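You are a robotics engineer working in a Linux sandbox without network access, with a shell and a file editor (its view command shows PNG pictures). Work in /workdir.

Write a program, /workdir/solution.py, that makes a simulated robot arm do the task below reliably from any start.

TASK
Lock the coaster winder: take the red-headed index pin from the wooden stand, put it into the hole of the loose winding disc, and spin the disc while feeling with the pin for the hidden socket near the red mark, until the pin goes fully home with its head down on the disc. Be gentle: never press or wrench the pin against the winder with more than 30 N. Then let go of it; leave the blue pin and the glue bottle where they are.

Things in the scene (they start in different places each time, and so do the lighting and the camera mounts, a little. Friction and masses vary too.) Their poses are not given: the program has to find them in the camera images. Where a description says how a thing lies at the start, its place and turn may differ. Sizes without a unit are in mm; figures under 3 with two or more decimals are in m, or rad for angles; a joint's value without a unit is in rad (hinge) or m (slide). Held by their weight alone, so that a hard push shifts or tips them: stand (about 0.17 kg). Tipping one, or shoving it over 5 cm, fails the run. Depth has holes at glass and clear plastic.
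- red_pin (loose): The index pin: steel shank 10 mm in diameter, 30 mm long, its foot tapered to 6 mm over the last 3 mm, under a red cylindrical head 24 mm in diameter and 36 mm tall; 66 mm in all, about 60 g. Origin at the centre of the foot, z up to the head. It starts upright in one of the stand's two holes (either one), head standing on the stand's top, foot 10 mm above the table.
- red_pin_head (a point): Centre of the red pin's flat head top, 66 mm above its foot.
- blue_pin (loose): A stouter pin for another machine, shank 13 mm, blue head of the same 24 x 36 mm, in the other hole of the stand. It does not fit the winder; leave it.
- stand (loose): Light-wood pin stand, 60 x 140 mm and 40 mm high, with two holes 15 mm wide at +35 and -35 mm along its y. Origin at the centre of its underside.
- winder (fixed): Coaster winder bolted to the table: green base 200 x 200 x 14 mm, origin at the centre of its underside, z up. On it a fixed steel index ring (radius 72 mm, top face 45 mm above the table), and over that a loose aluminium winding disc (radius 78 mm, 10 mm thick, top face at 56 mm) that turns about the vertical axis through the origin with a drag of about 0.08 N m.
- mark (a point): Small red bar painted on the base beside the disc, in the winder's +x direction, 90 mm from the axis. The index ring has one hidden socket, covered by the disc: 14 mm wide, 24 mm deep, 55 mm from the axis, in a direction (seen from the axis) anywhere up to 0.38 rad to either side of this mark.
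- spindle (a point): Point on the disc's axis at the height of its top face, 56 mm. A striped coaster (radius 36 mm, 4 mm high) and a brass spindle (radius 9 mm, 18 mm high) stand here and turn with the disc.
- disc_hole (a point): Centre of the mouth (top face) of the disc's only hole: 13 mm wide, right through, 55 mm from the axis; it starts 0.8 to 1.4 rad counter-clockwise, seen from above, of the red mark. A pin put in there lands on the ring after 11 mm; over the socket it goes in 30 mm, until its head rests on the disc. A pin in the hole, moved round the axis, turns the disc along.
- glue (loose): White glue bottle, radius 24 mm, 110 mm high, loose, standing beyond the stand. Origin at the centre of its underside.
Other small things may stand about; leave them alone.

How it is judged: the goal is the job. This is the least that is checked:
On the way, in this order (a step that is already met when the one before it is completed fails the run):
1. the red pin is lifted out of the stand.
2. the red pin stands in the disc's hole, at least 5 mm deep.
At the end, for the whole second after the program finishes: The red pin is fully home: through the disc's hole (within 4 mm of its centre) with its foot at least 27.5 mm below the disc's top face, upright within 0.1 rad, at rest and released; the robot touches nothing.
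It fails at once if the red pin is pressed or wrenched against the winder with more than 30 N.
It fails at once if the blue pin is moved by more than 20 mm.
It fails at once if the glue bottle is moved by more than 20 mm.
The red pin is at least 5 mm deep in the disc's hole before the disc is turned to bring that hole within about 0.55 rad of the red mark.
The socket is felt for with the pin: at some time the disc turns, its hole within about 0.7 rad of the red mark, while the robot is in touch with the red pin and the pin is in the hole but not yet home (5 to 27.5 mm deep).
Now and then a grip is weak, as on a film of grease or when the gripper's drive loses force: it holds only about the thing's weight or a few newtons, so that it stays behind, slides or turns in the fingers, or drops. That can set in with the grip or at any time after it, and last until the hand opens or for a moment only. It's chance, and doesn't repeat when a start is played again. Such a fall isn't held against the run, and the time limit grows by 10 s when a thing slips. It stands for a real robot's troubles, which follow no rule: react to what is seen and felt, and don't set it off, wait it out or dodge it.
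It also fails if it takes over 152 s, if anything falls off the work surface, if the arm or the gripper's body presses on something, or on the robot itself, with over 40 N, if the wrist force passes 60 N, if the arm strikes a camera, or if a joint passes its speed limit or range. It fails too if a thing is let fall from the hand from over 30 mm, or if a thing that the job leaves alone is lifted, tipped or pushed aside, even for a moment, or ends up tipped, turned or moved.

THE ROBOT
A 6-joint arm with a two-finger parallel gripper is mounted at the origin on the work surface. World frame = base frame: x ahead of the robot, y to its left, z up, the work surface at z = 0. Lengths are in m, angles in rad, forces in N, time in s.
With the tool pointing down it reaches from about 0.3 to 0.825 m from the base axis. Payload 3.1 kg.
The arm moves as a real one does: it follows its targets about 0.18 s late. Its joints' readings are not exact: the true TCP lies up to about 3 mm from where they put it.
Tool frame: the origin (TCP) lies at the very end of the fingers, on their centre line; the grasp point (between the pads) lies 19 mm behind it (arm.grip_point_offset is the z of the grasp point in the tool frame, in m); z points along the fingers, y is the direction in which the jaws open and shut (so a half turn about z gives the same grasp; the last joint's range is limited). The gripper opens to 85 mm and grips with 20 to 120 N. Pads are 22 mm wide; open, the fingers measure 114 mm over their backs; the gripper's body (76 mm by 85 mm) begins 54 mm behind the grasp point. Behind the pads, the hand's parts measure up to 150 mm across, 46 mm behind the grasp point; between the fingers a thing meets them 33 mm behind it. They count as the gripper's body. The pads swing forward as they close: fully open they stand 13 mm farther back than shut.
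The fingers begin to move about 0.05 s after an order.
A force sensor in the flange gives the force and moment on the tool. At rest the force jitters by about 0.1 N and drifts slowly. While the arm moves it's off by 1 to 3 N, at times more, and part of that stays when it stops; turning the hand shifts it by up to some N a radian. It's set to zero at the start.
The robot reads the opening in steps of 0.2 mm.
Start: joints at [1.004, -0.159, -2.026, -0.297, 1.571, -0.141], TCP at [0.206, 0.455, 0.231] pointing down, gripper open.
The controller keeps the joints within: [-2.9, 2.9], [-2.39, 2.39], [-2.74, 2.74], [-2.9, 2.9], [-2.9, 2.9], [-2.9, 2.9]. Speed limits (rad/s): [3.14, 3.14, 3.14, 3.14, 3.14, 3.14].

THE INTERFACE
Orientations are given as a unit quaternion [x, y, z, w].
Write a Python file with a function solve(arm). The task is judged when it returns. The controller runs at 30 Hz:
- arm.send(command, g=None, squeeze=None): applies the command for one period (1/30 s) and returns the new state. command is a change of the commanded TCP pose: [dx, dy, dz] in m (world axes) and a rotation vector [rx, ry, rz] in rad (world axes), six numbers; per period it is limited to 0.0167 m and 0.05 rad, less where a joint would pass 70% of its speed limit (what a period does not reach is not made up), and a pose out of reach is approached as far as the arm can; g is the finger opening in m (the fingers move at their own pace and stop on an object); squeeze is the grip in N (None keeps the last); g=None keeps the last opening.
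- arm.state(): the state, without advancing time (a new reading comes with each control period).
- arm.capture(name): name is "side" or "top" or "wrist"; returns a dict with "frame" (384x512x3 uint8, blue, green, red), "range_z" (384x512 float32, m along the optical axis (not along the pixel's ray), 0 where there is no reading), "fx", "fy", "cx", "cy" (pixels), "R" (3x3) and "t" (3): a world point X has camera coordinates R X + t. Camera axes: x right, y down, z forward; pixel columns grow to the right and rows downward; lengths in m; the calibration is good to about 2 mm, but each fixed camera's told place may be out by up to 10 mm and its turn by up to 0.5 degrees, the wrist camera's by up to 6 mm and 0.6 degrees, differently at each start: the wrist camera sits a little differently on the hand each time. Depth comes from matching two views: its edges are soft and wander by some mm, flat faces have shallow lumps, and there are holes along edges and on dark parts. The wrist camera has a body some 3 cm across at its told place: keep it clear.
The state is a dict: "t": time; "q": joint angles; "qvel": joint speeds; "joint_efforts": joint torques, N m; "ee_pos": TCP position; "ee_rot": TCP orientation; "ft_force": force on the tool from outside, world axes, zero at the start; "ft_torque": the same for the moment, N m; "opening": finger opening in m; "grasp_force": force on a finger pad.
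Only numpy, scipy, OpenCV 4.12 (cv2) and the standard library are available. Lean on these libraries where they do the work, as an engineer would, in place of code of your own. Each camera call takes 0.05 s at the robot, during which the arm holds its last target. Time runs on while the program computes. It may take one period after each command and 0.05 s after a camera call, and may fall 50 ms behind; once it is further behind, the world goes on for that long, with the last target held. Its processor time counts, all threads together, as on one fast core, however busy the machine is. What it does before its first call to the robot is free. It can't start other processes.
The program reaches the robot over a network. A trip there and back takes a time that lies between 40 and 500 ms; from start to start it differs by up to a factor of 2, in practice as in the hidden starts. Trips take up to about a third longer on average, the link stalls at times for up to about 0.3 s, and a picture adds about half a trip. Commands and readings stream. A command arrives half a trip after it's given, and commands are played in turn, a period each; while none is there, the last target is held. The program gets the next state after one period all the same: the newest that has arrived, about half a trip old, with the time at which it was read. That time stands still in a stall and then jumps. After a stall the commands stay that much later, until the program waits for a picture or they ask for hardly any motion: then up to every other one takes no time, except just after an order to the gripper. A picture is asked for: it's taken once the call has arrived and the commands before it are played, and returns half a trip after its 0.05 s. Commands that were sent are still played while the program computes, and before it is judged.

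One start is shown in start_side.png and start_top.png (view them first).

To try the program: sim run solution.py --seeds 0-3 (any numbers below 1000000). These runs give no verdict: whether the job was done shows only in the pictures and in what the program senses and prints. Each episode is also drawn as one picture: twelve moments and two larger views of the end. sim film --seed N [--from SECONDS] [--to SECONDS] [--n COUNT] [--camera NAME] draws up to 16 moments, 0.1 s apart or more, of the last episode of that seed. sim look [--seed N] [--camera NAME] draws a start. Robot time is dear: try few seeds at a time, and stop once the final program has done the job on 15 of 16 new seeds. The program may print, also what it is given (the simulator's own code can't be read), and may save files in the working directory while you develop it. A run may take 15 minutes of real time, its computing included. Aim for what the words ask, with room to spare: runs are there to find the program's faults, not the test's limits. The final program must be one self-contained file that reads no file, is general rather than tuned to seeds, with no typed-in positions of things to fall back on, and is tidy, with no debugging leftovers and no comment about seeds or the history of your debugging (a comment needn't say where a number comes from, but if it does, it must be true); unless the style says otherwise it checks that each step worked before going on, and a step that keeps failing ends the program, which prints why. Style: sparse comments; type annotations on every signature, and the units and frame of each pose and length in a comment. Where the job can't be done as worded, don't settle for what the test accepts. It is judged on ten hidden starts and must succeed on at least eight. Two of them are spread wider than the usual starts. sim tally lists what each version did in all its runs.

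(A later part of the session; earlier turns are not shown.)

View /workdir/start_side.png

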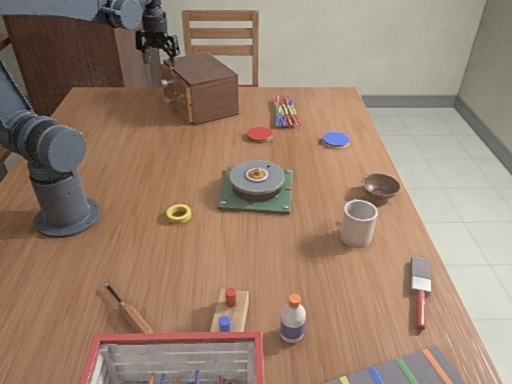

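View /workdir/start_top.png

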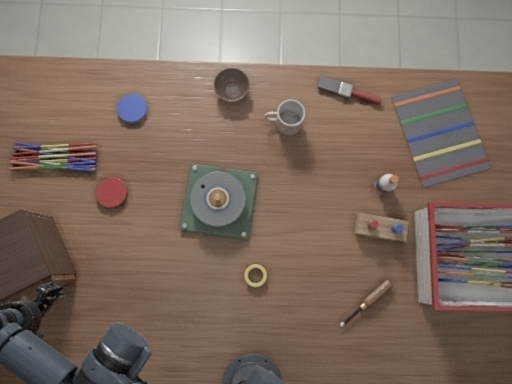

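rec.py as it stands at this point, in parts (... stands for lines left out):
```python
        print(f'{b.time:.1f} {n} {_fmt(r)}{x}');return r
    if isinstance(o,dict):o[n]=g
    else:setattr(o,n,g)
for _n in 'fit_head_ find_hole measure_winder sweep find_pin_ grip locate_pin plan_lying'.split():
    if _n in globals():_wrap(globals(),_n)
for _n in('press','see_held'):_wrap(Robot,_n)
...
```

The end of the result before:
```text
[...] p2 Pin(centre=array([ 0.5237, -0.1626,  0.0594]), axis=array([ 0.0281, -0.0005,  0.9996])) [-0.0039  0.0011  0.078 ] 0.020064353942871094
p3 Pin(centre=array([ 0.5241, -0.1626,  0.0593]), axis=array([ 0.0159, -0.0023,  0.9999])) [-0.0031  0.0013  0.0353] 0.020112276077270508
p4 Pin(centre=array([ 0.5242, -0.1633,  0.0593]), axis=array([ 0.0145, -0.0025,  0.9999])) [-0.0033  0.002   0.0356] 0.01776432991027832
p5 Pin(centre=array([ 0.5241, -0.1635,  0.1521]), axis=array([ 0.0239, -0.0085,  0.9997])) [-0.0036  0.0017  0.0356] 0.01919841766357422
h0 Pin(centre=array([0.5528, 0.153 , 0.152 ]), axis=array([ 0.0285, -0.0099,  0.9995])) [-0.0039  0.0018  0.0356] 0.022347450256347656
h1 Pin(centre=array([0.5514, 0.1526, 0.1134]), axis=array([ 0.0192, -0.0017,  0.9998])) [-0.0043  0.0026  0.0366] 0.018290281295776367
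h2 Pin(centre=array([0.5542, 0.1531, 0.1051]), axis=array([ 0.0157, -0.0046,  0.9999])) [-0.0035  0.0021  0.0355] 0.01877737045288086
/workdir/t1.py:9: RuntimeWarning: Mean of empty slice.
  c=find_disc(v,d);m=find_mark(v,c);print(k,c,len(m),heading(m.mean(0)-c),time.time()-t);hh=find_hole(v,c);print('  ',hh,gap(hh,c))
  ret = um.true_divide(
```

```bash
cd /workdir; cat > go.sh <<'E'
cat solution.py rec.py > dev.py; sim run dev.py --seeds $1
E
bash go.sh 0-3
```

```text
seed 0: ran (20.27 s, 0.06 s of it while the program computed)
  peaks (forces smoothed over 0.04 s; joint_speed as a share of its limit): {'wrist_N': 2.74, 'joint_speed': 0.4}
  printed:
    9.4 find_hole [582.8 240.2  57.4]
    9.4 measure_winder W([544.1 203.9  55.9] mark=-0.589 hole=[585.5 240.1  56. ] r=55.0 a=1.31) shift=[ 2.6 -0.9  1.4] delay=0.86
    16.5 grip None
    18.6 see_held Pin(c=[ 526.6 -162.3   57.9] a=[0.005 0.007 1.   ] foot=[ 526.3 -162.6    9.9]) held Pin(c=[0.1 1.  9.2] a=[ 0.007 -0.004 -1.   ] foot=[-0.2  1.2 57.2]) gf=2
    Stopped at 19 s: the pin stays behind in the stand
    rec 09645
seed 1: ran (54.18 s, 0.13 s of it while the program computed)
  peaks (forces smoothed over 0.04 s; joint_speed as a share of its limit): {'wrist_N': 22.5, 'joint_speed': 0.39}
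  printed:
    8.9 find_hole [499.1 259.3  56.8]
    8.9 measure_winder W([477.7 204.5  55.9] mark=0.316 hole=[500.1 254.4  56. ] r=54.6 a=0.83) shift=[2.1 4.4 0.8] delay=0.79
    16.4 grip None
    18.6 see_held Pin(c=[ 445.2 -295.4   75.5] a=[0.009 0.013 1.   ] foot=[ 444.8 -296.    27.5]) held Pin(c=[ 1.2  0.8 -8.5] a=[ 0.012 -0.01  -1.   ] foot=[ 0.6  1.3 39.5]) gf=50
    23.5 see_held Pin(c=[500.2 254.4 149.1] a=[ 0.011 -0.     1.   ] foot=[499.7 254.4 101.1]) held Pin(c=[ 1.3  0.8 -8.5] a=[ 0.023 -0.007 -1.   ] foot=[ 0.2  1.2 39.5]) gf=50
    23.5 find_hole [500.6 254.6  56.1]
    29.2 press False foot=[500.6 254.6  50. ] F=[ 0.1  0.4 -0.3]
    30.6 press True foot=[501.3 254.9  44.6] F=[-0.6 -0.2  3.5]
    42.4 sweep True foot=[527.  225.2  43.5] F=[0.1 2.2 3.7] ang=0.081
    44.4 press False foot=[531.5 220.7  39.8] F=[-2.4  1.5  0.2]
    45.9 see_held Pin(c=[530.5 220.4  84.6] a=[ 0.001 -0.007  1.   ] foot=[530.5 220.7  36.6]) held Pin(c=[ 1.2  0.7 -8.6] a=[ 0.022  0.    -1.   ] foot=[ 0.1  0.7 39.4]) gf=50
    49.2 press True foot=[531.  221.1  25.9] F=[-2.2 -0.3  4.7]
    end [0.52965897 0.22101691 0.02585763] 0.03140945970036933 -0.008594643522817691
    rec 15672
seed 2: ran (49.85 s, 0.22 s of it while the program computed)
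  peaks (forces smoothed over 0.04 s; joint_speed as a share of its limit): {'wrist_N': 18.38, 'joint_speed': 0.4}
  printed:
    8.9 find_hole [530.8 152.3  55.4]
    8.9 measure_winder W([490.9 118.1  56.1] mark=-0.524 hole=[534.6 151.7  56.1] r=55.1 a=1.18) shift=[ 3.7 -1.2 -0.7] delay=0.70
    15.8 grip None
    17.7 see_held Pin(c=[ 458.3 -325.5   75.3] a=[ 0.013 -0.004  1.   ] foot=[ 457.7 -325.3   27.3]) held Pin(c=[ 0.3 -0.2 -8.4] a=[ 0.012  0.005 -1.   ] foot=[-0.3 -0.4 39.6]) gf=50
    22.1 see_held Pin(c=[534.8 151.6 149.1] a=[0.    0.012 1.   ] foot=[534.8 151.  101.1]) held Pin(c=[ 0.4 -0.1 -8.4] a=[ 0.014 -0.007 -1.   ] foot=[-0.2  0.3 39.5]) gf=50
    22.1 find_hole [534.3 150.7  56.4]
    27.6 press False foot=[534.2 150.8  49.9] F=[-0.1 -0.5 -0.5]
    28.9 press True foot=[534.8 150.8  44.6] F=[-0.3 -0.1  3.1]
    38.6 sweep True foot=[541.7 101.6  45. ] F=[ 1.3  1.6 -1.3] ang=0.222
    40.5 press False foot=[541.3 100.1  39.9] F=[ 0.4  0.4 -0.5]
    41.9 see_held Pin(c=[541.4 100.1  85.2] a=[-0.009 -0.001  1.   ] foot=[541.8 100.1  37.2]) held Pin(c=[ 0.5 -0.  -8.5] a=[ 0.004 -0.007 -1.   ] foot=[ 0.3  0.3 39.5]) gf=50
    45.1 press True foot=[542.5 100.   25.8] F=[-1.2  0.5  4.5]
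    end [0.5421334  0.09917322 0.02588349] 0.026613388711360535 0.1815051009513362
    rec 21502
seed 3: ran (50.42 s, 0.12 s of it while the program computed)
  peaks (forces smoothed over 0.04 s; joint_speed as a share of its limit): {'wrist_N': 16.66, 'joint_speed': 0.4}
  printed:
    8.6 find_hole [500.6 348.3  58.1]
    8.6 measure_winder W([470.7 301.3  56. ] mark=0.024 hole=[500.  347.9  56. ] r=55.0 a=0.99) shift=[-0.6  0.5  2. ] delay=0.77
    16.2 grip None
    18.1 see_held Pin(c=[ 455.7 -201.6   75.6] a=[ 0.027 -0.006  1.   ] foot=[ 454.4 -201.3   27.6]) held Pin(c=[ 0.6  0.7 -8.3] a=[ 0.026  0.009 -1.   ] foot=[-0.6  0.2 39.6]) gf=50
    23.1 see_held Pin(c=[500.1 347.5 149.1] a=[-0.008  0.014  1.   ] foot=[500.5 346.8 101.1]) held Pin(c=[ 0.7  0.9 -8.4] a=[ 0.02  -0.006 -1.   ] foot=[-0.2  1.2 39.6]) gf=50
    23.1 find_hole [499.6 347.1  56. ]
    28.4 press False foot=[499.5 347.2  49.9] F=[-0.  -0.1  0.1]
    29.7 press True foot=[500.3 347.   44.7] F=[-0.2 -0.3  3.1]
    38.6 sweep True foot=[522.2 315.2  43. ] F=[-0.3  1.8  5.9] ang=0.251
    40.9 press False foot=[524.  311.5  39.6] F=[-0.3  0.8  0.4]
    42.5 see_held Pin(c=[523.9 311.7  84.2] a=[-0.005 -0.008  1.   ] foot=[524.1 312.1  36.2]) held Pin(c=[ 0.7  0.8 -8.3] a=[ 0.013  0.002 -1.   ] foot=[ 0.1  0.7 39.7]) gf=50
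    45.5 press True foot=[524.8 312.3  25.8] F=[-1.3  0.1  4.6]
    end [0.52372027 0.31317032 0.02601081] 0.02681329983893386 0.20734434688368042
    rec 03337
seed 0 drawn, picture: /workdir/pics/film_16_0.png
seed 1 drawn, picture: /workdir/pics/film_16_1.png
seed 2 drawn, picture: /workdir/pics/film_16_2.png
seed 3 drawn, picture: /workdir/pics/film_16_3.png
4 run
```

```bash
cd /workdir; cat > tr.py <<'E'
import pickle,sys,cv2,numpy as np
from plot import plot
from scipy.spatial.transform import Rotation as Ro
ims=[]
for a in sys.argv[1:]:
    n,t0,t1=a.split(':');R=pickle.load(open(f'd/r{n}.pkl','rb'));L=[l for l in R['log'] if float(t0)<l[2]['t']<float(t1)]
    t=[l[2]['t'] for l in L];p=np.array([l[0] for l in L]);e=np.array([l[2]['ee_pos'] for l in L]);F=np.array([l[2]['ft_force']-l[1] for l in L])
    plot(t,[('z '+n,np.c_[p[:,2],e[:,2]]*1e3),('F',F),('grip,open',[[l[2]['grasp_force'],l[2]['opening']*1e3] for l in L])],'b.png',H=150);ims.append(cv2.imread('b.png'))
cv2.imwrite('b.png',np.vstack(ims))
E
python3 tr.py 15672:29:51 21502:28:47 09645:14:20
```

View /workdir/b.png

View /workdir/pics/film_16_1.png

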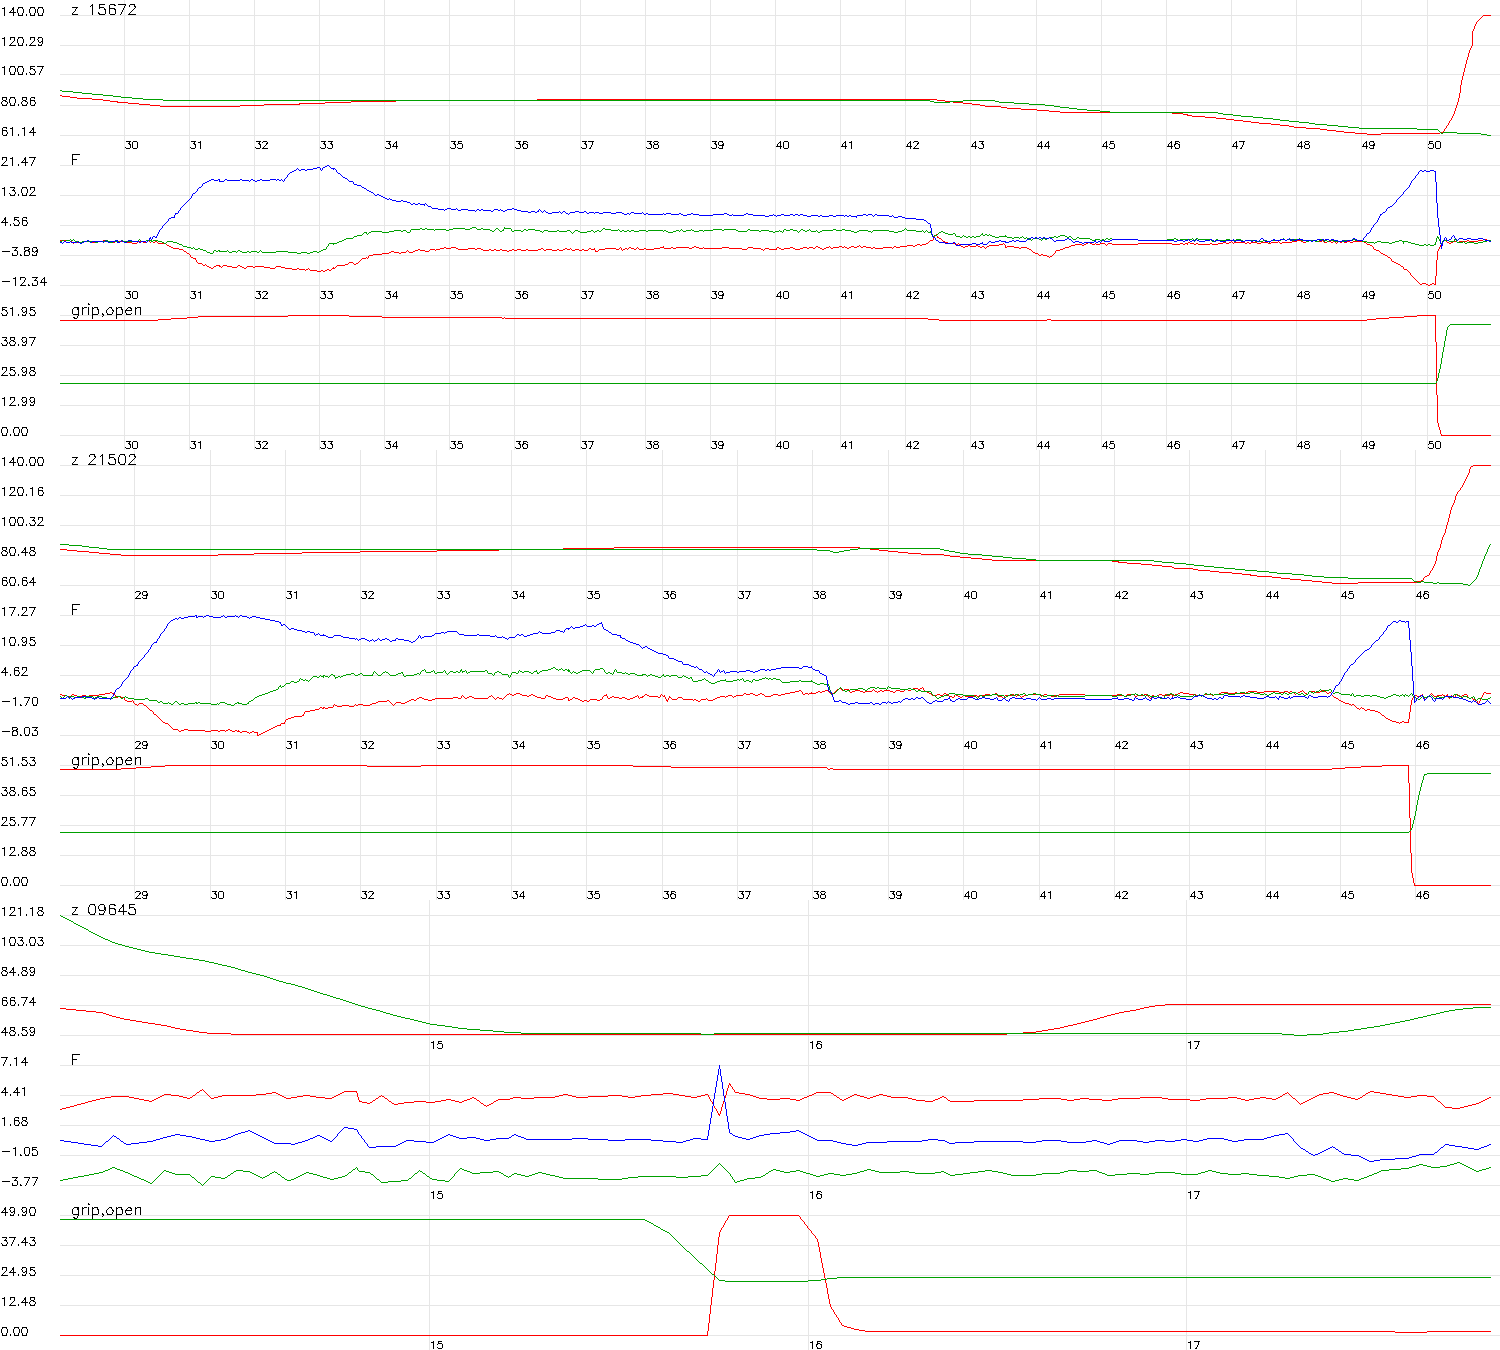

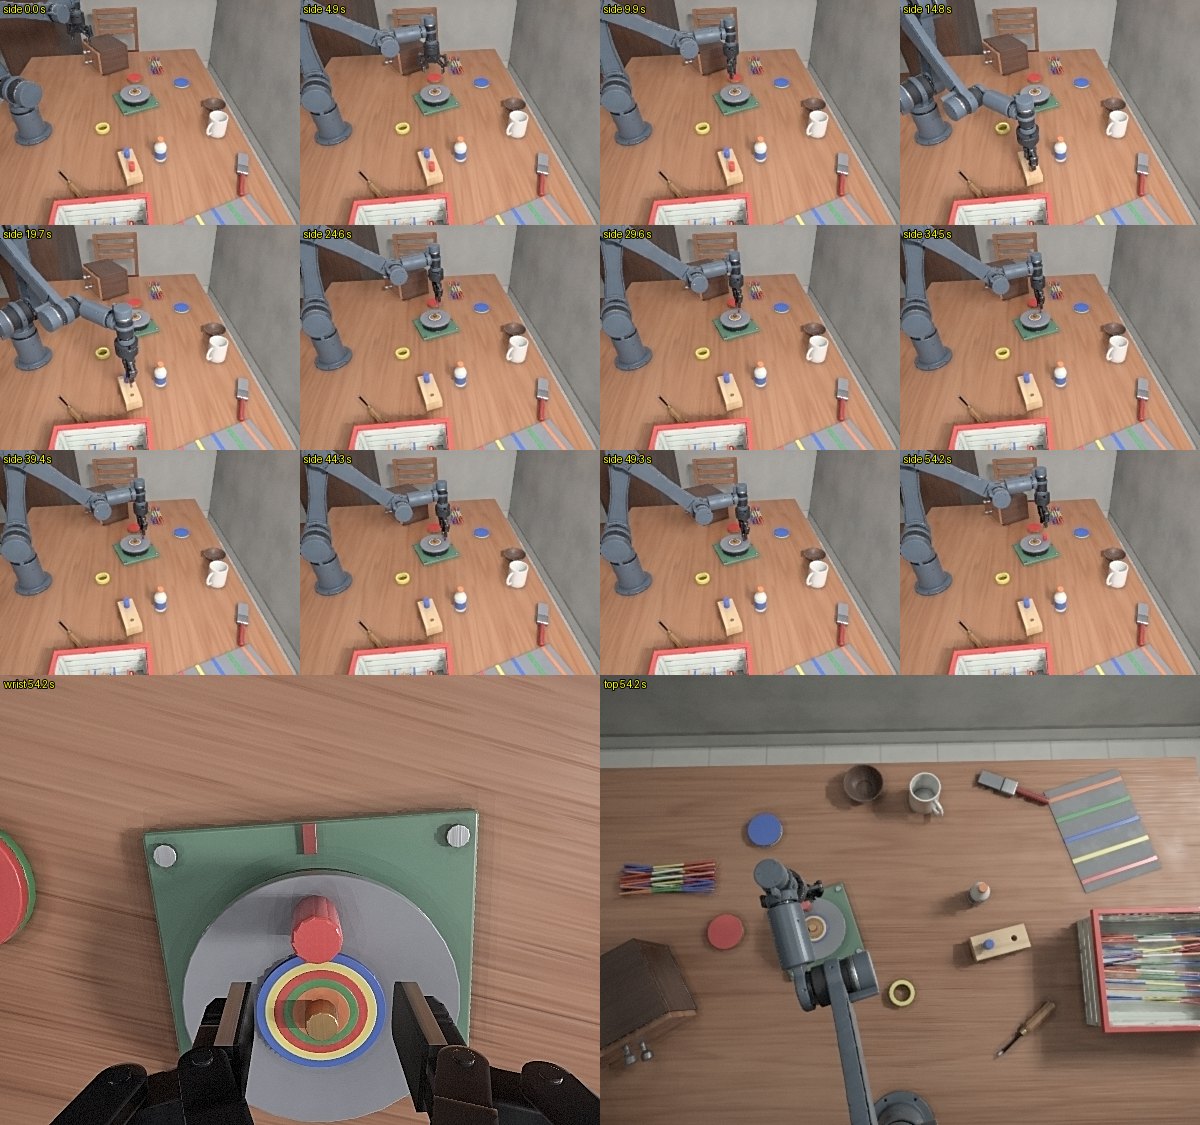

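```bash
cd /workdir; python3 - <<'E'
s=open('solution.py').read()
def rep(a,b):
    global s
    assert s.count(a)==1,a
    s=s.replace(a,b)
rep("""GRIP_REACH = 0.009""","""GRIP_REACH = 0.007""")
rep("""FEEL_FORCE = 7.0  # N on the ring while searching
TRIES = 5
""","""FEEL_FORCE = 6.0  # N on the ring while searching
LEAN = np.pi / 4  # rad, of the hand that picks up a lying pin to stand it upright
SETBACKS = 6
DEADLINE = 135.0  # s, no new step starts after this
""")
rep('''"""A step did not work; it can be tried again from a new grip."""''','''"""A step did not work, but can be tried again."""''')
rep('''def turn_between(''','''def yaw_near_radial(yaw: float, point: Array) -> float:
    """Of the two yaws that give the same grasp, the one with the camera away from the base."""
    return heading(point) + wrap(yaw - heading(point), np.pi)


def turn_between(''')
rep('''        return Pin(rot.inv().apply(self.centre - pos), rot.inv().apply(self.axis))
''','''        return Pin(rot.inv().apply(self.centre - pos), rot.inv().apply(self.axis))

    def axis_at(self, z: float) -> Array:
        """Where a standing pin's axis passes this world z (m)."""
        return self.centre + self.axis * (z - self.centre[2]) / self.axis[2]

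    def shank_points(self, points: Array) -> int:
        offset = points - self.centre
        along = offset @ self.axis
        across = np.linalg.norm(np.cross(offset, self.axis), axis=-1)
        return int(((along < -0.022) & (along > -FOOT_TO_CENTRE) & (across < 0.007)).sum())
''')
rep('''        on_track = abs(gap(pin.foot, self.centre) - TRACK_RADIUS) < 0.007
        return bool(on_track and pin.foot[2] < DISC_TOP - 0.004 and pin.tilt < 0.5)
''','''        on_track = abs(gap(pin.foot, self.centre) - TRACK_RADIUS) < 0.009
        return bool(on_track and pin.foot[2] < DISC_TOP - 0.003 and pin.tilt < 0.6)

    def locked_by(self, pin: Pin) -> bool:
        return self.holds(pin) and pin.foot[2] < HOME_FOOT + 0.0015 and pin.tilt < 0.1
''')
rep('''        raise Setback("the top camera''','''        raise Failure("the top camera''')
a=s.index("def find_pin(");b=s.index("# ---------------------------------------------------------------- moving")
s=s[:a]+'''def find_pin(view: View, expected: Pin, radius: float) -> Pin | None:
    """The red pin in a close view, if its head is within radius (m) of the expected one."""
    elsewhere = np.linalg.norm(view.points - expected.centre, axis=-1) > radius + 0.025
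    red = ((view.redness() > 0.27) & ~elsewhere).astype(np.uint8)
    red = cv2.morphologyEx(red, cv2.MORPH_OPEN, np.ones((3, 3), np.uint8))
    best = (0.001, None)  # misfit (m), pin
    for blob in blobs(red, 400)[:6]:
        points = view.points[blob & np.isfinite(view.points[..., 0])]
        if len(points) < 100 or np.ptp(np.percentile(points, [5, 95], axis=0), axis=0).max() > 0.055:
            continue
        for axis in (expected.axis, UP, *map(direction, np.arange(4) * np.pi / 4)):
            best = min(best, fit_head(view, blob, axis), key=lambda item: item[0])
            if best[0] < 0.0005:
                return best[1]
    return best[1]


def with_foot_at_shank(view: View, pin: Pin) -> Pin:
    """Settle which end of a free pin's head carries the shank."""
    if pin.axis[2] < 0:
        pin = Pin(pin.centre, -pin.axis)
    flipped = Pin(pin.centre, -pin.axis)
    return flipped if flipped.shank_points(view.points) > pin.shank_points(view.points) + 20 else pin


def new_red_spots(before: View, after: View) -> list[Array]:
    """World points (m) where a fixed camera shows red that was not there before."""
    redness = after.redness()
    earlier = cv2.dilate(before.redness(), np.ones((3, 3), np.uint8))
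    fresh = (redness > 0.22) & (redness > earlier + 0.08) & (np.abs(after.points[..., 2] - 0.05) < 0.06)
    return [np.median(after.points[blob], axis=0) for blob in blobs(fresh, 15)]


def obstacles(view: View, pin: Pin | None = None) -> Array:
    """World points (m) of what stands on the table, without the pin."""
    points = view.points[::2, ::2].reshape(-1, 3)
    points = points[points[:, 2] > 0.005]
    if pin is None:
        return points
    along = np.clip((points - pin.foot) @ pin.axis, 0, FOOT_TO_CENTRE)
    on_shank = np.linalg.norm(points - pin.foot - along[:, None] * pin.axis, axis=1) < 0.009
    on_fingers = points[:, 2] > VIEW_HEIGHT - 0.01
    return points[~(on_shank | on_fingers | (head_distance(points, pin) < 0.004))]


def hand_fits(points: Array, pos: Array, rot: Rotation, opening: float) -> bool:
    """Whether the hand can come along its fingers to a TCP pose past these points (world, m)."""
    x, y, z = rot.inv().apply(points[gap(points, pos) < 0.3] - pos).T  # tool frame, m
    beyond = np.abs(y) - opening / 2
    pads = (z < 0.001) & (np.abs(x) < 0.013) & (beyond < 0.017)
    links = (z < -0.033) & (np.abs(x) < 0.022) & (beyond < 0.036)
    body = (z < -0.068) & (np.abs(x) < 0.043) & (np.abs(y) < 0.048)
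    camera = (z < -0.120) & (np.abs(x - 0.06) < 0.05) & (np.abs(y) < 0.04)
    return bool((pads | links | body | camera).sum() < 6)


def clearance(points: Array, start: Array, end: Array) -> float:
    """World z (m) of the tallest point near the straight way between two world points."""
    way = (end - start)[:2]
    share = np.clip((points[:, :2] - start[:2]) @ way / max(way @ way, 1e-6), 0, 1)
    near = np.linalg.norm(points[:, :2] - start[:2] - share[:, None] * way, axis=1) < 0.06
    return float(points[near, 2].max(initial=0.0))


'''+s[b:]
rep('''        self.mount = Rotation.from_matrix(self.capture("wrist")["R"]) * self.measured()[1]  # tool to camera
''','')
rep('''        self.adopt()
        self.hold(0.3)
''','''        self.adopt()
        self.hold(0.5)
''')
rep('''        self.camera_shift =''','''        self.last_seen = Pin(np.zeros(3), UP)  # where to look for the pin, world, m
        self.camera_shift =''')
rep('''    def tare(self)''','''    @property
    def grip_is_weak(self) -> bool:
        return self.state["grasp_force"] < SQUEEZE / 3

    def tare(self)''')
rep('''        if self.held is not None and self.state["opening"] < 0.016:
            self.held = None
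            raise Setback("the pin has left the fingers")
''','''        if self.held is not None:
            self.last_seen = self.pin()
            if self.state["opening"] < 0.016:
                self.held = None
                raise Setback("the pin has left the fingers")
''')
rep('''        return View(shot, self.measured()[1].apply(self.camera_shift))
''','''        return View(shot, self.measured()[1].apply(self.camera_shift))

    def look_down(self, point: Array, yaw: float, height: float = VIEW_HEIGHT) -> View:
        """A wrist picture from above a world point (m), with the TCP at this world z (m)."""
        if self.pos[2] < VIEW_HEIGHT - 0.005:
            self.move(at_height(self.pos, VIEW_HEIGHT), self.rot, 0.1)
        rot = pointing_down(yaw)
        if abs(wrap(yaw - heading(point)) - wrap(heading(self.rot.apply([1, 0, 0])) - heading(self.pos))) > 2.5:
            self.move(self.pos, pointing_down(heading(self.pos)))  # keeps the last joint within its range
        self.move(at_height(point, height), rot)
        view = self.look()
        self.adopt()
        return view
''')
rep('''        self.held = pin.to_tool(*self.measured())
        return pin
''','''        if pin.axis @ self.pin().axis < 0:
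            pin = Pin(pin.centre, -pin.axis)
        self.held = pin.to_tool(*self.measured())
        return pin
''')
a=s.index("    def press(");b=s.index("# ---------------------------------------------------------------- the job")
s=s[:a]+'''    def press(self, floor: float, limit: float, surface: float = -np.inf) -> bool:
        """Lower the pin's foot to world z = floor (m); True if limit (N) is met first.

        It slows down before the world z (m) where a surface is expected, and yields
        sideways. The command leads the reading by 4 mm at most, which bounds the force.
        """
        deadline = self.time + 15
        while self.time < deadline:
            force, foot = self.force, self.pin().foot
            if force[2] > limit:
                return True
            if foot[2] < floor:
                return False
            lead = self.state["ee_pos"][2] - self.pos[2]
            speed = np.clip((foot[2] - surface - 0.001) / (1.5 * self.delay), 0.0014, 0.005)
            velocity = np.r_[
                np.clip(0.0002 * dead_band(force[:2], 2.0), -0.0015, 0.0015),
                -np.clip((0.004 - lead) * 6, 0, speed),
            ]
            self.step(self.pos + velocity * PERIOD, self.rot)
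        raise Setback("the pin neither goes down nor meets anything")


'''+s[b:]
a=s.index("def measure_winder(")
s=s[:a]+'''def measure_winder(robot: Robot, guess: Array) -> Winder:
    """See the winder with the hand turned two ways, which also locates the camera on the hand."""
    robot.move(at_height(guess, max(robot.pos[2], VIEW_HEIGHT)), pointing_down(heading(guess) + 0.9), 0.25)
    centres, turns, marks = [], [], []
    for yaw in (0.9, -0.7):
        view = robot.look_down(guess, heading(guess) + yaw)
        centres.append(find_disc(view, guess))
        turns.append(robot.rot.as_matrix())
        marks.append(find_mark(view, centres[-1]) - centres[-1])
    mark = max(marks, key=len)
    if len(mark) == 0:
        raise Setback("the red mark is not in view")
    hole = find_hole(view, centres[1])
    sideways = np.linalg.solve((turns[0] - turns[1])[:2, :2], (centres[1] - centres[0])[:2])
    shift = np.r_[sideways, np.mean(centres, axis=0)[2] - DISC_TOP]  # tool frame, m
    robot.camera_shift += shift
    return Winder(centres[1] + turns[1] @ shift, heading(mark.mean(axis=0)), hole + turns[1] @ shift)


def locate_pin(robot: Robot, table: View, yaw: float) -> tuple[Pin, View]:
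    """Find the free pin at rest (world, m), first where it was last known, then anywhere."""
    robot.fingers(OPEN)
    expected = robot.last_seen
    view = robot.look_down(expected.centre, yaw)
    pin = find_pin(view, expected, 0.03) or find_pin(view, expected, 0.3)
    if pin is None:
        robot.move(at_height(robot.pos, robot.start[2]), robot.rot)
        robot.move(robot.start, pointing_down(heading(robot.start)), 0.25)
        robot.hold(0.5)
        for spot in new_red_spots(table, robot.overview("top"))[:3]:
            if 0.3 < np.linalg.norm(spot[:2]) < 0.8 and pin is None:
                robot.move(at_height(spot, robot.start[2]), pointing_down(heading(spot)), 0.25)
                view = robot.look_down(spot, heading(spot))
                pin = find_pin(view, Pin(spot, UP), 0.08)
    for _ in range(5):
        if pin is None:
            break
        robot.last_seen = pin = with_foot_at_shank(view, pin)
        if pin.tilt < 0.6 and gap(pin.centre, robot.pos) < 0.03:
            return pin, view
        view = robot.look_down(pin.centre, heading(pin.centre))
        again = find_pin(view, pin, 0.1)
        if again is not None and gap(again.centre, pin.centre) < 0.002:
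            return with_foot_at_shank(view, again), view
        pin = again
    raise Setback("the red pin is not to be found at rest within reach")


def grasp(robot: Robot, pin: Pin, pos: Array, rot: Rotation, opening: float, width: float) -> None:
    """Come along the fingers to a TCP pose (world, m) and close on a part of the pin this wide (m)."""
    robot.fingers(opening)
    approach = pos - rot.apply([0, 0, 0.045])
    if (rot * robot.rot.inv()).magnitude() > 0.1:
        robot.move(at_height(approach, max(approach[2], robot.pos[2])), rot)
        robot.settle()
        robot.adopt()
    robot.move(approach, rot, 0.1)
    robot.move(pos, rot, 0.04)
    robot.hold(0.5)
    robot.tare()
    robot.fingers(0.0)
    robot.hold(0.5)
    robot.settle()
    if abs(robot.state["opening"] - width) > 0.005:
        raise Setback("the fingers did not close on the pin")
    robot.held = pin.to_tool(*robot.measured())


def let_go(robot: Robot, opening: float = OPEN) -> None:
    robot.fingers(opening)
    robot.hold(0.8)
    robot.move(robot.pos - robot.rot.apply([0, 0, 0.04]), robot.rot, 0.06)


def test_lift(robot: Robot, pin: Pin) -> None:
    """Raise the pin a little from this world pose (m); put it back unless it follows firmly."""
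    rise = 0.0
    if not robot.grip_is_weak:
        robot.move(robot.pos + 0.018 * UP, robot.rot, 0.04)
        rise = robot.see_held(robot.look()).centre[2] - pin.centre[2]
    if rise < 0.015 or robot.grip_is_weak:
        robot.move(robot.pos - max(rise - 0.002, 0) * UP, robot.rot, 0.04)
        robot.hold(0.3)
        let_go(robot)
        raise Setback("the grip is too weak to lift the pin")


def take_from_stand(robot: Robot, pin: Pin) -> None:
    pin = Pin(pin.centre, UP)
    rot = pointing_down(heading(robot.rot.apply([1, 0, 0])))
    grasp(robot, pin, pin.centre - GRIP_REACH * UP, rot, OPEN, 2 * HEAD_RADIUS)
    test_lift(robot, pin)


def take_in_disc(robot: Robot, pin: Pin) -> None:
    """Grip the pin that stands or leans in the disc's hole; the closing pads straighten it."""
    hole = pin.axis_at(DISC_TOP - 0.005)
    yaw = yaw_near_radial(heading(pin.axis) + np.pi / 2, hole) if pin.tilt > 0.08 else heading(hole)
    straight = Pin(at_height(hole, pin.foot[2] + FOOT_TO_CENTRE), UP)
    opening = OPEN + 0.08 * pin.tilt
    grasp(robot, straight, straight.centre - GRIP_REACH * UP, pointing_down(yaw), opening, 2 * HEAD_RADIUS)
    robot.move_foot(robot.see_held(robot.look()).foot + 0.002 * UP, robot.upright(), 0.02)
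    robot.settle()
    robot.tare()


def leaning_grasp(pin: Pin) -> tuple[Array, Rotation]:
    """TCP pose (world, m) on a lying pin with the hand leaning over the head's end."""
    rot = pointing_down(heading(-pin.axis)) * Rotation.from_euler("y", LEAN)
    return pin.centre - 0.008 * pin.axis, rot


def can_stand_up(pin: Pin, points: Array) -> bool:
    """Whether the pin lies flat and free, across the arm's reach so that the wrist stays high."""
    outward = pin.axis @ direction(heading(pin.centre))
    return abs(pin.axis[2]) < 0.12 and abs(outward) < 0.25 and hand_fits(points, *leaning_grasp(pin), OPEN)


def free_place(table: View, near: Array) -> Pin:
    """A lying pose (world, m) on the bare table, close to a point, from which to stand the pin up."""
    points = obstacles(table)
    points = points[points[:, 2] > 0.008]
    bare = table.points[::8, ::8].reshape(-1, 3)
    bare = bare[(np.abs(bare[:, 2]) < 0.004) & (np.abs(gap(bare, np.zeros(3)) - 0.54) < 0.12)]
    for spot in bare[np.argsort(gap(bare, near))]:
        if gap(points, spot).min() < 0.075:
            continue
        for side in (-np.pi / 2, np.pi / 2):
            pin = Pin(at_height(spot, HEAD_RADIUS), direction(heading(spot) + side))
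            if hand_fits(points, *leaning_grasp(pin), OPEN + 0.04):
                return pin
    raise Failure("there is no room to lay the pin down")


def lay_out(robot: Robot, pin: Pin, points: Array, table: View) -> None:
    """Move a fallen pin (world, m) past these points to a place where it can be stood up."""
    along = direction(heading(pin.axis))
    across = np.cross(UP, along)
    length = FOOT_TO_CENTRE + HEAD_LENGTH / 2
    middle = pin.foot + length / 2 * pin.axis
    grasps = [(pin.centre + shift * across, along, opening, 2 * HEAD_RADIUS)
              for opening, shift in ((OPEN, 0), (0.036, 0), (0.036, 0.003), (0.036, -0.003), (0.03, 0))]
    grasps += [(middle + shift * across, across, 0.082, length) for shift in (0, 0.005, -0.005)]
    for point, tool_x, opening, width in grasps:
        pos = point - 0.006 * UP
        rot = pointing_down(yaw_near_radial(heading(tool_x), pos))
        if hand_fits(points, pos, rot, opening):
            break
    else:
        raise Setback("the fingers have no room around the fallen pin")
    place = free_place(table, pin.centre)
    grasp(robot, pin, pos, rot, opening, width)
    height = max(0.05, clearance(obstacles(table), pin.centre, place.centre) + 0.025)
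    robot.move(at_height(robot.pos, max(height, robot.pos[2] + 0.02)), rot, 0.08)
    robot.see_held(robot.look())

    # Turn about the vertical the way that keeps the last joint within its range.
    axis = rot.apply(robot.held.axis)
    flat = turn_between(axis, direction(heading(axis))) * rot
    yaw = heading(flat.apply([1, 0, 0]))
    turns = [wrap(yaw + heading(sense * place.axis) - heading(axis) - heading(place.centre)) for sense in (1, -1)]
    turn = turns[0] if abs(turns[0]) < 2.3 else turns[1]
    swing = turn + heading(place.centre) - heading(pos) - wrap(yaw - heading(pos))
    swing += wrap(heading(place.centre) - heading(pos)) * 0
    for share in (0.5, 1.0):
        rot = Rotation.from_euler("z", share * (turn + heading(place.centre) - heading(pos) - wrap(yaw - heading(pos)))) * flat
        robot.move(at_height(place.centre - rot.apply(robot.held.centre), robot.pos[2]), rot, 0.15)
    robot.move(place.centre + 0.012 * UP - rot.apply(robot.held.centre), rot, 0.08)
    robot.settle()
    robot.tare()
    robot.press(-0.005, 2.5, HEAD_RADIUS)
    let_go(robot, width + 0.016)


def put_in_disc(robot: Robot, winder: Winder, table: View) -> None:
    """Carry the held pin to the disc's hole and lower its foot into it."""
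    rot = robot.upright()
    hand = -rot.apply(UP)
    leaning = hand[2] < 0.9
    if leaning:  # lean across the arm's reach, so that the wrist stays high
        rot = Rotation.from_euler("z", wrap(heading(winder.hole) + np.pi / 2 - heading(hand), np.pi)) * rot
    foot = robot.held.to_world(robot.pos, robot.rot).foot
    hover = DISC_TOP + 0.045
    height = max(hover, clearance(obstacles(table), foot, winder.hole) + 0.015) + 0.02 * leaning
    robot.move_foot(at_height(foot, height), robot.rot, 0.12)
    robot.move_foot(at_height(winder.hole, height), rot)
    if height > hover:
        robot.move_foot(at_height(winder.hole, hover), rot)
    view = robot.look()
    robot.adopt()
    robot.see_held(view)
    if not leaning:
        winder.hole = find_hole(view, winder.centre)
        outward = direction(heading(winder.hole - winder.centre))
        winder.centre = winder.hole - TRACK_RADIUS * outward
    robot.move_foot(winder.hole + 0.014 * UP, robot.upright(), 0.05)
    view = robot.look()
    robot.adopt()
    robot.see_held(view)
    robot.tare()
    robot.move_foot(winder.hole + 0.004 * UP, robot.upright(), 0.02)
    robot.hold(0.3)
    if robot.press(DISC_TOP - 0.003, 5.0, DISC_TOP):
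        raise Setback("the pin missed the disc's hole")
    robot.press(RING_TOP - 0.001, 2.0, RING_TOP)
    if not winder.holds(robot.see_held(robot.look())):
        raise Setback("the pin is not in the disc's hole")


def sweep(robot: Robot, winder: Winder, end: float) -> bool:
    """Turn the disc to this angle from the mark (rad), feeling; True where the pin sinks."""
    foot = robot.pin().foot
    angle = winder.angle(foot)
    sense = np.sign(end - angle)
    offset = robot.pos - winder.track(angle, 0.0)  # from the track to the commanded TCP, world, m
    slow = 0.003 / robot.delay  # m/s: a late stop still ends over the socket
    ring = foot[2]
    heights = deque([ring] * 90, maxlen=90)
    deadline = robot.time + 45
    while robot.time < deadline:
        before = robot.time
        robot.step(winder.track(angle, 0.0) + offset, robot.rot)
        foot, force = robot.pin().foot, robot.force
        reached = winder.angle(foot)
        heights.append(foot[2])
        if robot.grip_is_weak:
            raise Setback("the grip is too weak to feel with")
        if foot[2] < np.median(heights) - 0.0008 or foot[2] < ring - 0.002:
            middle = reached + sense * 0.0028 / TRACK_RADIUS
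            if sense * (middle - angle) > 0:
                robot.move(winder.track(middle, 0.0) + offset, robot.rot)
            return True
        if sense * (reached - end) > 0:
            return False
        if np.linalg.norm(force) > 22:
            raise Setback("the pin drags too hard")
        outward = direction(winder.mark + reached)
        radial = 0.4 * (TRACK_RADIUS - gap(foot, winder.centre)) + 0.0002 * dead_band(force @ outward, 2.0)
        offset += PERIOD * (radial * outward + 0.00016 * (force[2] - FEEL_FORCE) * UP)
        searching = abs(angle) < SEARCH_SPAN
        if robot.time > before and (2.0 < force[2] or not searching) and force[2] < 15:
            angle += sense * (slow if searching else 0.006) * PERIOD / TRACK_RADIUS
    raise Setback("the disc does not turn")


def feel_home(robot: Robot, winder: Winder) -> None:
    """With the held pin in the disc's hole, find the socket and push the pin home."""
    if robot.press(RING_TOP - 0.004, 2.0, RING_TOP):
        robot.settle()
        if not any(sweep(robot, winder, end) for end in (-SEARCH_SPAN, SEARCH_SPAN)):
            raise Setback("no socket was felt")
    robot.press(RING_TOP - 0.004, 10.0, RING_TOP)
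    if robot.see_held(robot.look()).foot[2] > RING_TOP - 0.0035:
        raise Setback("the pin does not sink")
    robot.press(HOME_FOOT + 0.005, 10.0, HOME_FOOT)
    robot.press(HOME_FOOT - 0.002, 2.5 + max(robot.force[2], 0), HOME_FOOT)


def grip_is_square(robot: Robot) -> bool:
    """Whether the held pin sits firmly, in line with the fingers and at the right depth."""
    offset = robot.held.centre - [0, 0, -GRIP_REACH]  # tool frame, m
    return bool(robot.held.axis[2] < -0.985 and np.abs(offset).max() < 0.005 and not robot.grip_is_weak)


def advance(robot: Robot, winder: Winder, table: View, stand_yaw: float) -> bool:
    """Take the job on from wherever the pin is; True once it is seen home."""
    if robot.held is None:
        pin, view = locate_pin(robot, table, yaw_near_radial(stand_yaw, robot.last_seen.centre))
        if winder.locked_by(pin):
            return True
        if winder.holds(pin):
            take_in_disc(robot, pin)
        elif pin.tilt < 0.15 and abs(pin.centre[2] - STAND_TOP - HEAD_LENGTH / 2) < 0.008:
            take_from_stand(robot, pin)
        elif abs(pin.axis[2]) > 0.85:
            raise Failure("the fallen pin stands on end where it cannot be taken")
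        elif can_stand_up(pin, obstacles(view, pin)):
            grasp(robot, pin, *leaning_grasp(pin), OPEN, 2 * HEAD_RADIUS)
            test_lift(robot, pin)
        else:
            lay_out(robot, pin, obstacles(view, pin), table)
            return False
    if not winder.holds(robot.pin()):
        put_in_disc(robot, winder, table)
    if grip_is_square(robot):
        feel_home(robot, winder)
    let_go(robot)
    return False


def lock_winder(robot: Robot) -> None:
    table = robot.overview("top")
    disc, head, stand_yaw = survey_table(table)
    robot.last_seen = Pin(at_height(head, STAND_TOP + HEAD_LENGTH / 2), UP)
    winder = None
    setbacks = 0
    while robot.time < DEADLINE:
        try:
            if setbacks and robot.held is not None and winder.holds(robot.see_held(robot.look())):
                let_go(robot)
            winder = winder or measure_winder(robot, disc)
            if advance(robot, winder, table, stand_yaw):
                return
        except Setback as why:
            setbacks += 1
            print(f"Setback at {robot.time:.0f} s: {why}")
            if setbacks == SETBACKS:
                raise Failure("too many setbacks") from why
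    raise Failure("time has run out")


def solve(arm: Any) -> None:
    robot = Robot(arm)
    try:
        lock_winder(robot)
        print(f"The pin is home after {robot.time:.0f} s")
    except Failure as why:
        print(f"Stopped at {robot.time:.0f} s: {why}")
'''
a=s.index("    # Turn about the vertical the way");b=s.index("    robot.move(place.centre + 0.012")
s=s[:a]+'''    axis = rot.apply(robot.held.axis)
    flat = turn_between(axis, direction(heading(axis))) * rot
    swing = wrap(heading(place.axis) - heading(axis))
    yaw = heading(pos) + wrap(heading(tool_x) - heading(pos), np.pi) - heading(place.centre)
    swing = wrap(yaw + swing) - yaw  # the way round that keeps the last joint within its range
    for share in (0.5, 1.0):
        rot = Rotation.from_euler("z", share * swing) * flat
        robot.move(at_height(place.centre - rot.apply(robot.held.centre), robot.pos[2]), rot, 0.15)
'''+s[b:]
rep('''        self.hold(0.5)

    @property
    def time''','''        self.start = self.pos  # world, m; from here the arm hides nothing from the top camera
        self.hold(0.5)

    @property
    def time''')
open('solution.py','w').write(s)
E
sed -i "s/'fit_head_ find_hole measure_winder sweep find_pin_ grip locate_pin plan_lying'/'find_hole measure_winder sweep grasp locate_pin free_place let_go'/" rec.py
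bash go.sh 0,4,5,6 || bash go.sh 4-7
```

```text
seed 0: ran (66.73 s, 0.29 s of it while the program computed)
  peaks (forces smoothed over 0.04 s; joint_speed as a share of its limit): {'wrist_N': 13.04, 'joint_speed': 0.4}
  printed:
    9.0 find_hole [582.8 240.1  57.4]
    9.0 measure_winder W([544.1 203.9  55.9] mark=-0.590 hole=[585.5 240.1  56. ] r=55.0 a=1.31) shift=[ 2.6 -0.9  1.4] delay=0.93
    12.6 locate_pin Pin(c=[ 526.1 -161.2   58.1] a=[ 0.019 -0.003  1.   ] foot=[ 525.1 -161.1   10.1]) <program.View object at 0x7f30cf2d69e0>
    16.4 grasp None
    18.5 see_held Pin(c=[ 527.  -162.3   75.5] a=[0.012 0.005 1.   ] foot=[ 526.4 -162.5   27.5]) held Pin(c=[ 0.8  1.2 -6.5] a=[ 0.012 -0.002 -1.   ] foot=[ 0.2  1.3 41.5]) gf=50
    23.0 see_held Pin(c=[585.4 240.  149. ] a=[0.014 0.    1.   ] foot=[584.8 240.  101. ]) held Pin(c=[ 0.7  1.3 -6.5] a=[ 0.026  0.002 -1.   ] foot=[-0.6  1.3 41.5]) gf=50
    23.0 find_hole [585.6 238.8  55.9]
    25.3 see_held Pin(c=[585.6 239.2 118. ] a=[-0.01   0.004  1.   ] foot=[586.1 239.   70. ]) held Pin(c=[ 0.9  1.4 -6.6] a=[ 0.017 -0.005 -1.   ] foot=[ 0.   1.6 41.4]) gf=50
    31.4 press False foot=[585.7 238.6  53. ] F=[0.3 0.1 0.4]
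    35.0 press True foot=[586.  238.5  44.8] F=[0.1 0.  2.1]
    36.9 see_held Pin(c=[586.3 238.8  92.6] a=[ 0.004 -0.01   1.   ] foot=[586.1 239.3  44.6]) held Pin(c=[ 0.7  1.2 -6.6] a=[ 0.022  0.006 -1.   ] foot=[-0.4  0.9 41.4]) gf=51
    36.9 press True foot=[586.1 239.3  44.6] F=[-1.2 -0.3  7.6]
    48.8 sweep True foot=[596.5 190.5  46.4] F=[ 0.2  0.3 -0.6] ang=0.351
    54.1 press False foot=[596.3 189.3  41. ] F=[0.5 1.3 0.5]
    55.9 see_held Pin(c=[596.8 189.   87.9] a=[-0.006 -0.022  1.   ] foot=[597.1 190.   39.9]) held Pin(c=[ 0.8  1.2 -6.5] a=[ 0.005  0.015 -1.   ] foot=[ 0.6  0.5 41.5]) gf=50
    58.7 press False foot=[597.  190.1  30.9] F=[0.4 1.8 0.6]
    61.0 press True foot=[597.4 190.1  25.8] F=[0.1 0.7 3.1]
    62.6 let_go None
    65.1 locate_pin Pin(c=[597.  190.   73.9] a=[0.021 0.018 1.   ] foot=[596.  189.1  25.9]) <program.View object at 0x7f30c31b1550>
    The pin is home after 65 s
    rec 09645
seed 4: ran (66.04 s, 0.19 s of it while the program computed)
  peaks (forces smoothed over 0.04 s; joint_speed as a share of its limit): {'wrist_N': 14.87, 'joint_speed': 0.39}
  printed:
    8.7 find_hole [613.8 105.1  50.7]
    8.7 measure_winder W([568.8  71.7  56. ] mark=-0.523 hole=[612.8 105.6  56.1] r=55.6 a=1.18) shift=[-1.   0.1 -5.4] delay=0.68
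    12.5 locate_pin Pin(c=[ 533.5 -385.    57.8] a=[0.029 0.022 0.999] foot=[ 532.1 -386.     9.8]) <program.View object at 0x7f1372a9a9e0>
    16.1 grasp None
    18.0 see_held Pin(c=[ 534.2 -385.4   75.5] a=[0.017 0.006 1.   ] foot=[ 533.4 -385.7   27.5]) held Pin(c=[ 0.8  0.5 -6.7] a=[ 0.018 -0.006 -1.   ] foot=[-0.   0.7 41.3]) gf=50
    22.6 see_held Pin(c=[612.9 105.2 149.1] a=[ 0.004 -0.012  1.   ] foot=[612.7 105.8 101.1]) held Pin(c=[ 1.   0.7 -6.8] a=[ 0.022  0.006 -1.   ] foot=[-0.1  0.4 41.2]) gf=50
    22.6 find_hole [612.4 104.3  56.1]
    24.7 see_held Pin(c=[612.4 104.3 118.2] a=[-0.004  0.008  1.   ] foot=[612.6 103.9  70.2]) held Pin(c=[ 0.9  0.8 -6.8] a=[ 0.018 -0.002 -1.   ] foot=[ 0.1  0.9 41.2]) gf=50
    30.1 press False foot=[612.4 104.3  53. ] F=[-0.1 -0.4 -0.4]
    32.9 press True foot=[612.8 104.3  44.9] F=[-1.1 -0.4  2.2]
    34.5 see_held Pin(c=[613.1 104.4  92.7] a=[-0.002 -0.013  1.   ] foot=[613.1 105.1  44.7]) held Pin(c=[ 0.8  0.7 -6.7] a=[ 0.019  0.011 -1.   ] foot=[-0.   0.2 41.3]) gf=51
    34.5 press True foot=[613.1 105.1  44.7] F=[-1.8 -0.3  6.7]
    49.7 sweep True foot=[613.8  43.1  43. ] F=[2.5 1.2 1.8] ang=-0.033
    55.0 press False foot=[613.5  39.1  41. ] F=[-0.2  1.8  0.7]
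    56.3 see_held Pin(c=[613.6  38.6  88.3] a=[-0.016 -0.     1.   ] foot=[614.4  38.6  40.3]) held Pin(c=[ 0.9  0.6 -6.8] a=[ 0.001 -0.002 -1.   ] foot=[ 0.8  0.7 41.2]) gf=50
    58.9 press False foot=[614.4  38.7  31. ] F=[0.1 1.7 0.8]
    60.7 press True foot=[614.8  38.7  26. ] F=[-1.   1.8  3.6]
    62.2 let_go None
    64.4 locate_pin Pin(c=[613.7  39.3  73.9] a=[0.017 0.005 1.   ] foot=[612.9  39.1  25.9]) <program.View object at 0x7f1366b49550>
    The pin is home after 64 s
    rec 01227
seed 5: ran (67.16 s, 0.31 s of it while the program computed)
  peaks (forces smoothed over 0.04 s; joint_speed as a share of its limit): {'wrist_N': 15.72, 'joint_speed': 0.39}
  printed:
    8.6 find_hole [572.3 272.5  52.4]
    8.6 measure_winder W([520.5 248.2  56. ] mark=-0.323 hole=[568.4 275.   56. ] r=54.8 a=0.83) shift=[-4.4 -1.5 -3.5] delay=0.80
    12.8 locate_pin Pin(c=[ 468.8 -255.7   58.2] a=[0.042 0.019 0.999] foot=[ 466.8 -256.7   10.2]) <program.View object at 0x7fcff1c7e9e0>
    16.5 grasp None
    18.6 see_held Pin(c=[ 469.3 -256.    75.6] a=[0.032 0.013 0.999] foot=[ 467.8 -256.6   27.6]) held Pin(c=[ 0.4  0.4 -6.4] a=[ 0.034 -0.002 -0.999] foot=[-1.2  0.5 41.6]) gf=50
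    23.5 see_held Pin(c=[568.6 275.2 149.1] a=[-0.004 -0.006  1.   ] foot=[568.8 275.4 101.1]) held Pin(c=[ 0.6  0.4 -6.5] a=[ 0.028  0.002 -1.   ] foot=[-0.8  0.3 41.5]) gf=50
    23.5 find_hole [567.8 274.8  56. ]
    25.8 see_held Pin(c=[567.8 274.7 118.1] a=[-0.012  0.008  1.   ] foot=[568.4 274.3  70.1]) held Pin(c=[ 0.6  0.5 -6.5] a=[ 0.02  -0.009 -1.   ] foot=[-0.4  1.  41.5]) gf=50
    31.8 press False foot=[567.8 274.7  52.8] F=[-0.3 -0.2  0. ]
    35.1 press True foot=[568.1 274.8  44.8] F=[-0.4 -0.   2.2]
    36.6 see_held Pin(c=[568.4 275.1  92.7] a=[0.004 0.004 1.   ] foot=[568.2 274.9  44.7]) held Pin(c=[ 0.5  0.4 -6.5] a=[ 0.028 -0.011 -1.   ] foot=[-0.9  1.  41.4]) gf=51
    36.6 press True foot=[568.2 274.9  44.7] F=[-1.4 -0.4  6.8]
    49.9 sweep True foot=[570.5 229.2  43.9] F=[0.6 2.1 3.4] ang=-0.029
    55.5 press False foot=[571.1 225.4  41. ] F=[-1.   1.8  0.7]
    57.1 see_held Pin(c=[571.6 225.5  87.9] a=[0.001 0.015 1.   ] foot=[571.5 224.7  39.9]) held Pin(c=[ 0.6  0.6 -6.5] a=[ 0.026 -0.023 -0.999] foot=[-0.7  1.7 41.5]) gf=50
    59.9 press False foot=[571.6 224.7  30.9] F=[-1.4  2.2  0.9]
    61.7 press True foot=[571.8 224.8  26. ] F=[-2.5  1.4  3.4]
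    63.2 let_go None
    65.5 locate_pin Pin(c=[571.5 226.4  73.9] a=[0.022 0.018 1.   ] foot=[570.5 225.5  25.9]) <program.View object at 0x7fcfe5d49550>
    The pin is home after 66 s
    rec 02567
seed 6: ran (109.72 s, 0.93 s of it while the program computed)
  peaks (forces smoothed over 0.04 s; joint_speed as a share of its limit): {'wrist_N': 18.8, 'joint_speed': 0.4}
  printed:
    8.9 find_hole [525.2 125.5  59.9]
    8.9 measure_winder W([504.8  74.5  56. ] mark=-0.234 hole=[525.8 126.8  56. ] r=56.3 a=1.42) shift=[-0.2 -1.4  3.8] delay=0.81
    12.9 locate_pin Pin(c=[ 483.3 -343.5   57.9] a=[0.046 0.001 0.999] foot=[ 481.1 -343.6   10. ]) <program.View object at 0x7f8a5e7669e0>
    16.6 grasp None
    19.0 see_held Pin(c=[ 483.8 -344.1   75.4] a=[ 0.022 -0.014  1.   ] foot=[ 482.7 -343.4   27.4]) held Pin(c=[ 0.6  0.4 -6.5] a=[ 0.025  0.009 -1.   ] foot=[-0.6 -0.  41.5]) gf=50
    23.6 see_held Pin(c=[525.7 126.2 149. ] a=[-0.018  0.016  1.   ] foot=[526.6 125.5 101.1]) held Pin(c=[ 0.6  0.7 -6.6] a=[ 0.003 -0.002 -1.   ] foot=[ 0.5  0.8 41.4]) gf=50
    23.6 find_hole [526.2 125.3  56. ]
    26.0 see_held Pin(c=[526.3 125.6 118.1] a=[ 0.016 -0.02   1.   ] foot=[525.5 126.6  70.1]) held Pin(c=[ 0.6  0.6 -6.6] a=[ 0.024  0.013 -1.   ] foot=[-0.5 -0.  41.4]) gf=50
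    32.1 press False foot=[526.2 125.4  53. ] F=[-0.8  0.   0.4]
    35.4 press True foot=[526.5 125.4  44.9] F=[-1.1 -0.1  2. ]
    37.3 see_held Pin(c=[527.3 125.5  92.8] a=[-0.004 -0.002  1.   ] foot=[527.5 125.6  44.8]) held Pin(c=[ 0.6  0.5 -6.7] a=[ 0.023  0.014 -1.   ] foot=[-0.5 -0.2 41.3]) gf=51
    37.3 press True foot=[527.5 125.6  44.8] F=[-2.1 -0.2  7.8]
    45.6 sweep True foot=[543.9 111.7  46.7] F=[-1.3  1.7  0.3] ang=0.994
    49.7 press True foot=[550.  108.9  44.8] F=[-6.2 -0.6 10.2]
    51.4 see_held Pin(c=[549.5 108.7  92.8] a=[ 0.013 -0.006  1.   ] foot=[548.8 109.   44.8]) held Pin(c=[ 0.5  0.6 -6.8] a=[ 0.047  0.013 -0.999] foot=[-1.7 -0.  41.2]) gf=51
    Setback at 51 s: the pin does not sink
    53.1 see_held Pin(c=[549.4 108.7  92.9] a=[0.015 0.018 1.   ] foot=[548.7 107.8  44.9]) held Pin(c=[ 0.5  0.6 -6.8] a=[ 0.043 -0.011 -0.999] foot=[-1.6  1.2 41.1]) gf=51
    54.7 let_go None
    65.3 locate_pin !! the red pin is not to be found at rest within reach
    Setback at 65 s: the red pin is not to be found at rest within reach
    76.0 locate_pin !! the red pin is not to be found at rest within reach
    Setback at 76 s: the red pin is not to be found at rest within reach
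    86.7 locate_pin !! the red pin is not to be found at rest within reach
    Setback at 87 s: the red pin is not to be found at rest within reach
    97.4 locate_pin !! the red pin is not to be found at rest within reach
    Setback at 97 s: the red pin is not to be found at rest within reach
    108.0 locate_pin !! the red pin is not to be found at rest within reach
    Setback at 108 s: the red pin is not to be found at rest within reach
    Stopped at 108 s: too many setbacks
    rec 25435
seed 0 drawn, picture: /workdir/pics/film_20_0.png
seed 4 drawn, picture: /workdir/pics/film_20_4.png
seed 5 drawn, picture: /workdir/pics/film_20_5.png
seed 6 drawn, picture: /workdir/pics/film_20_6.png
4 run
```

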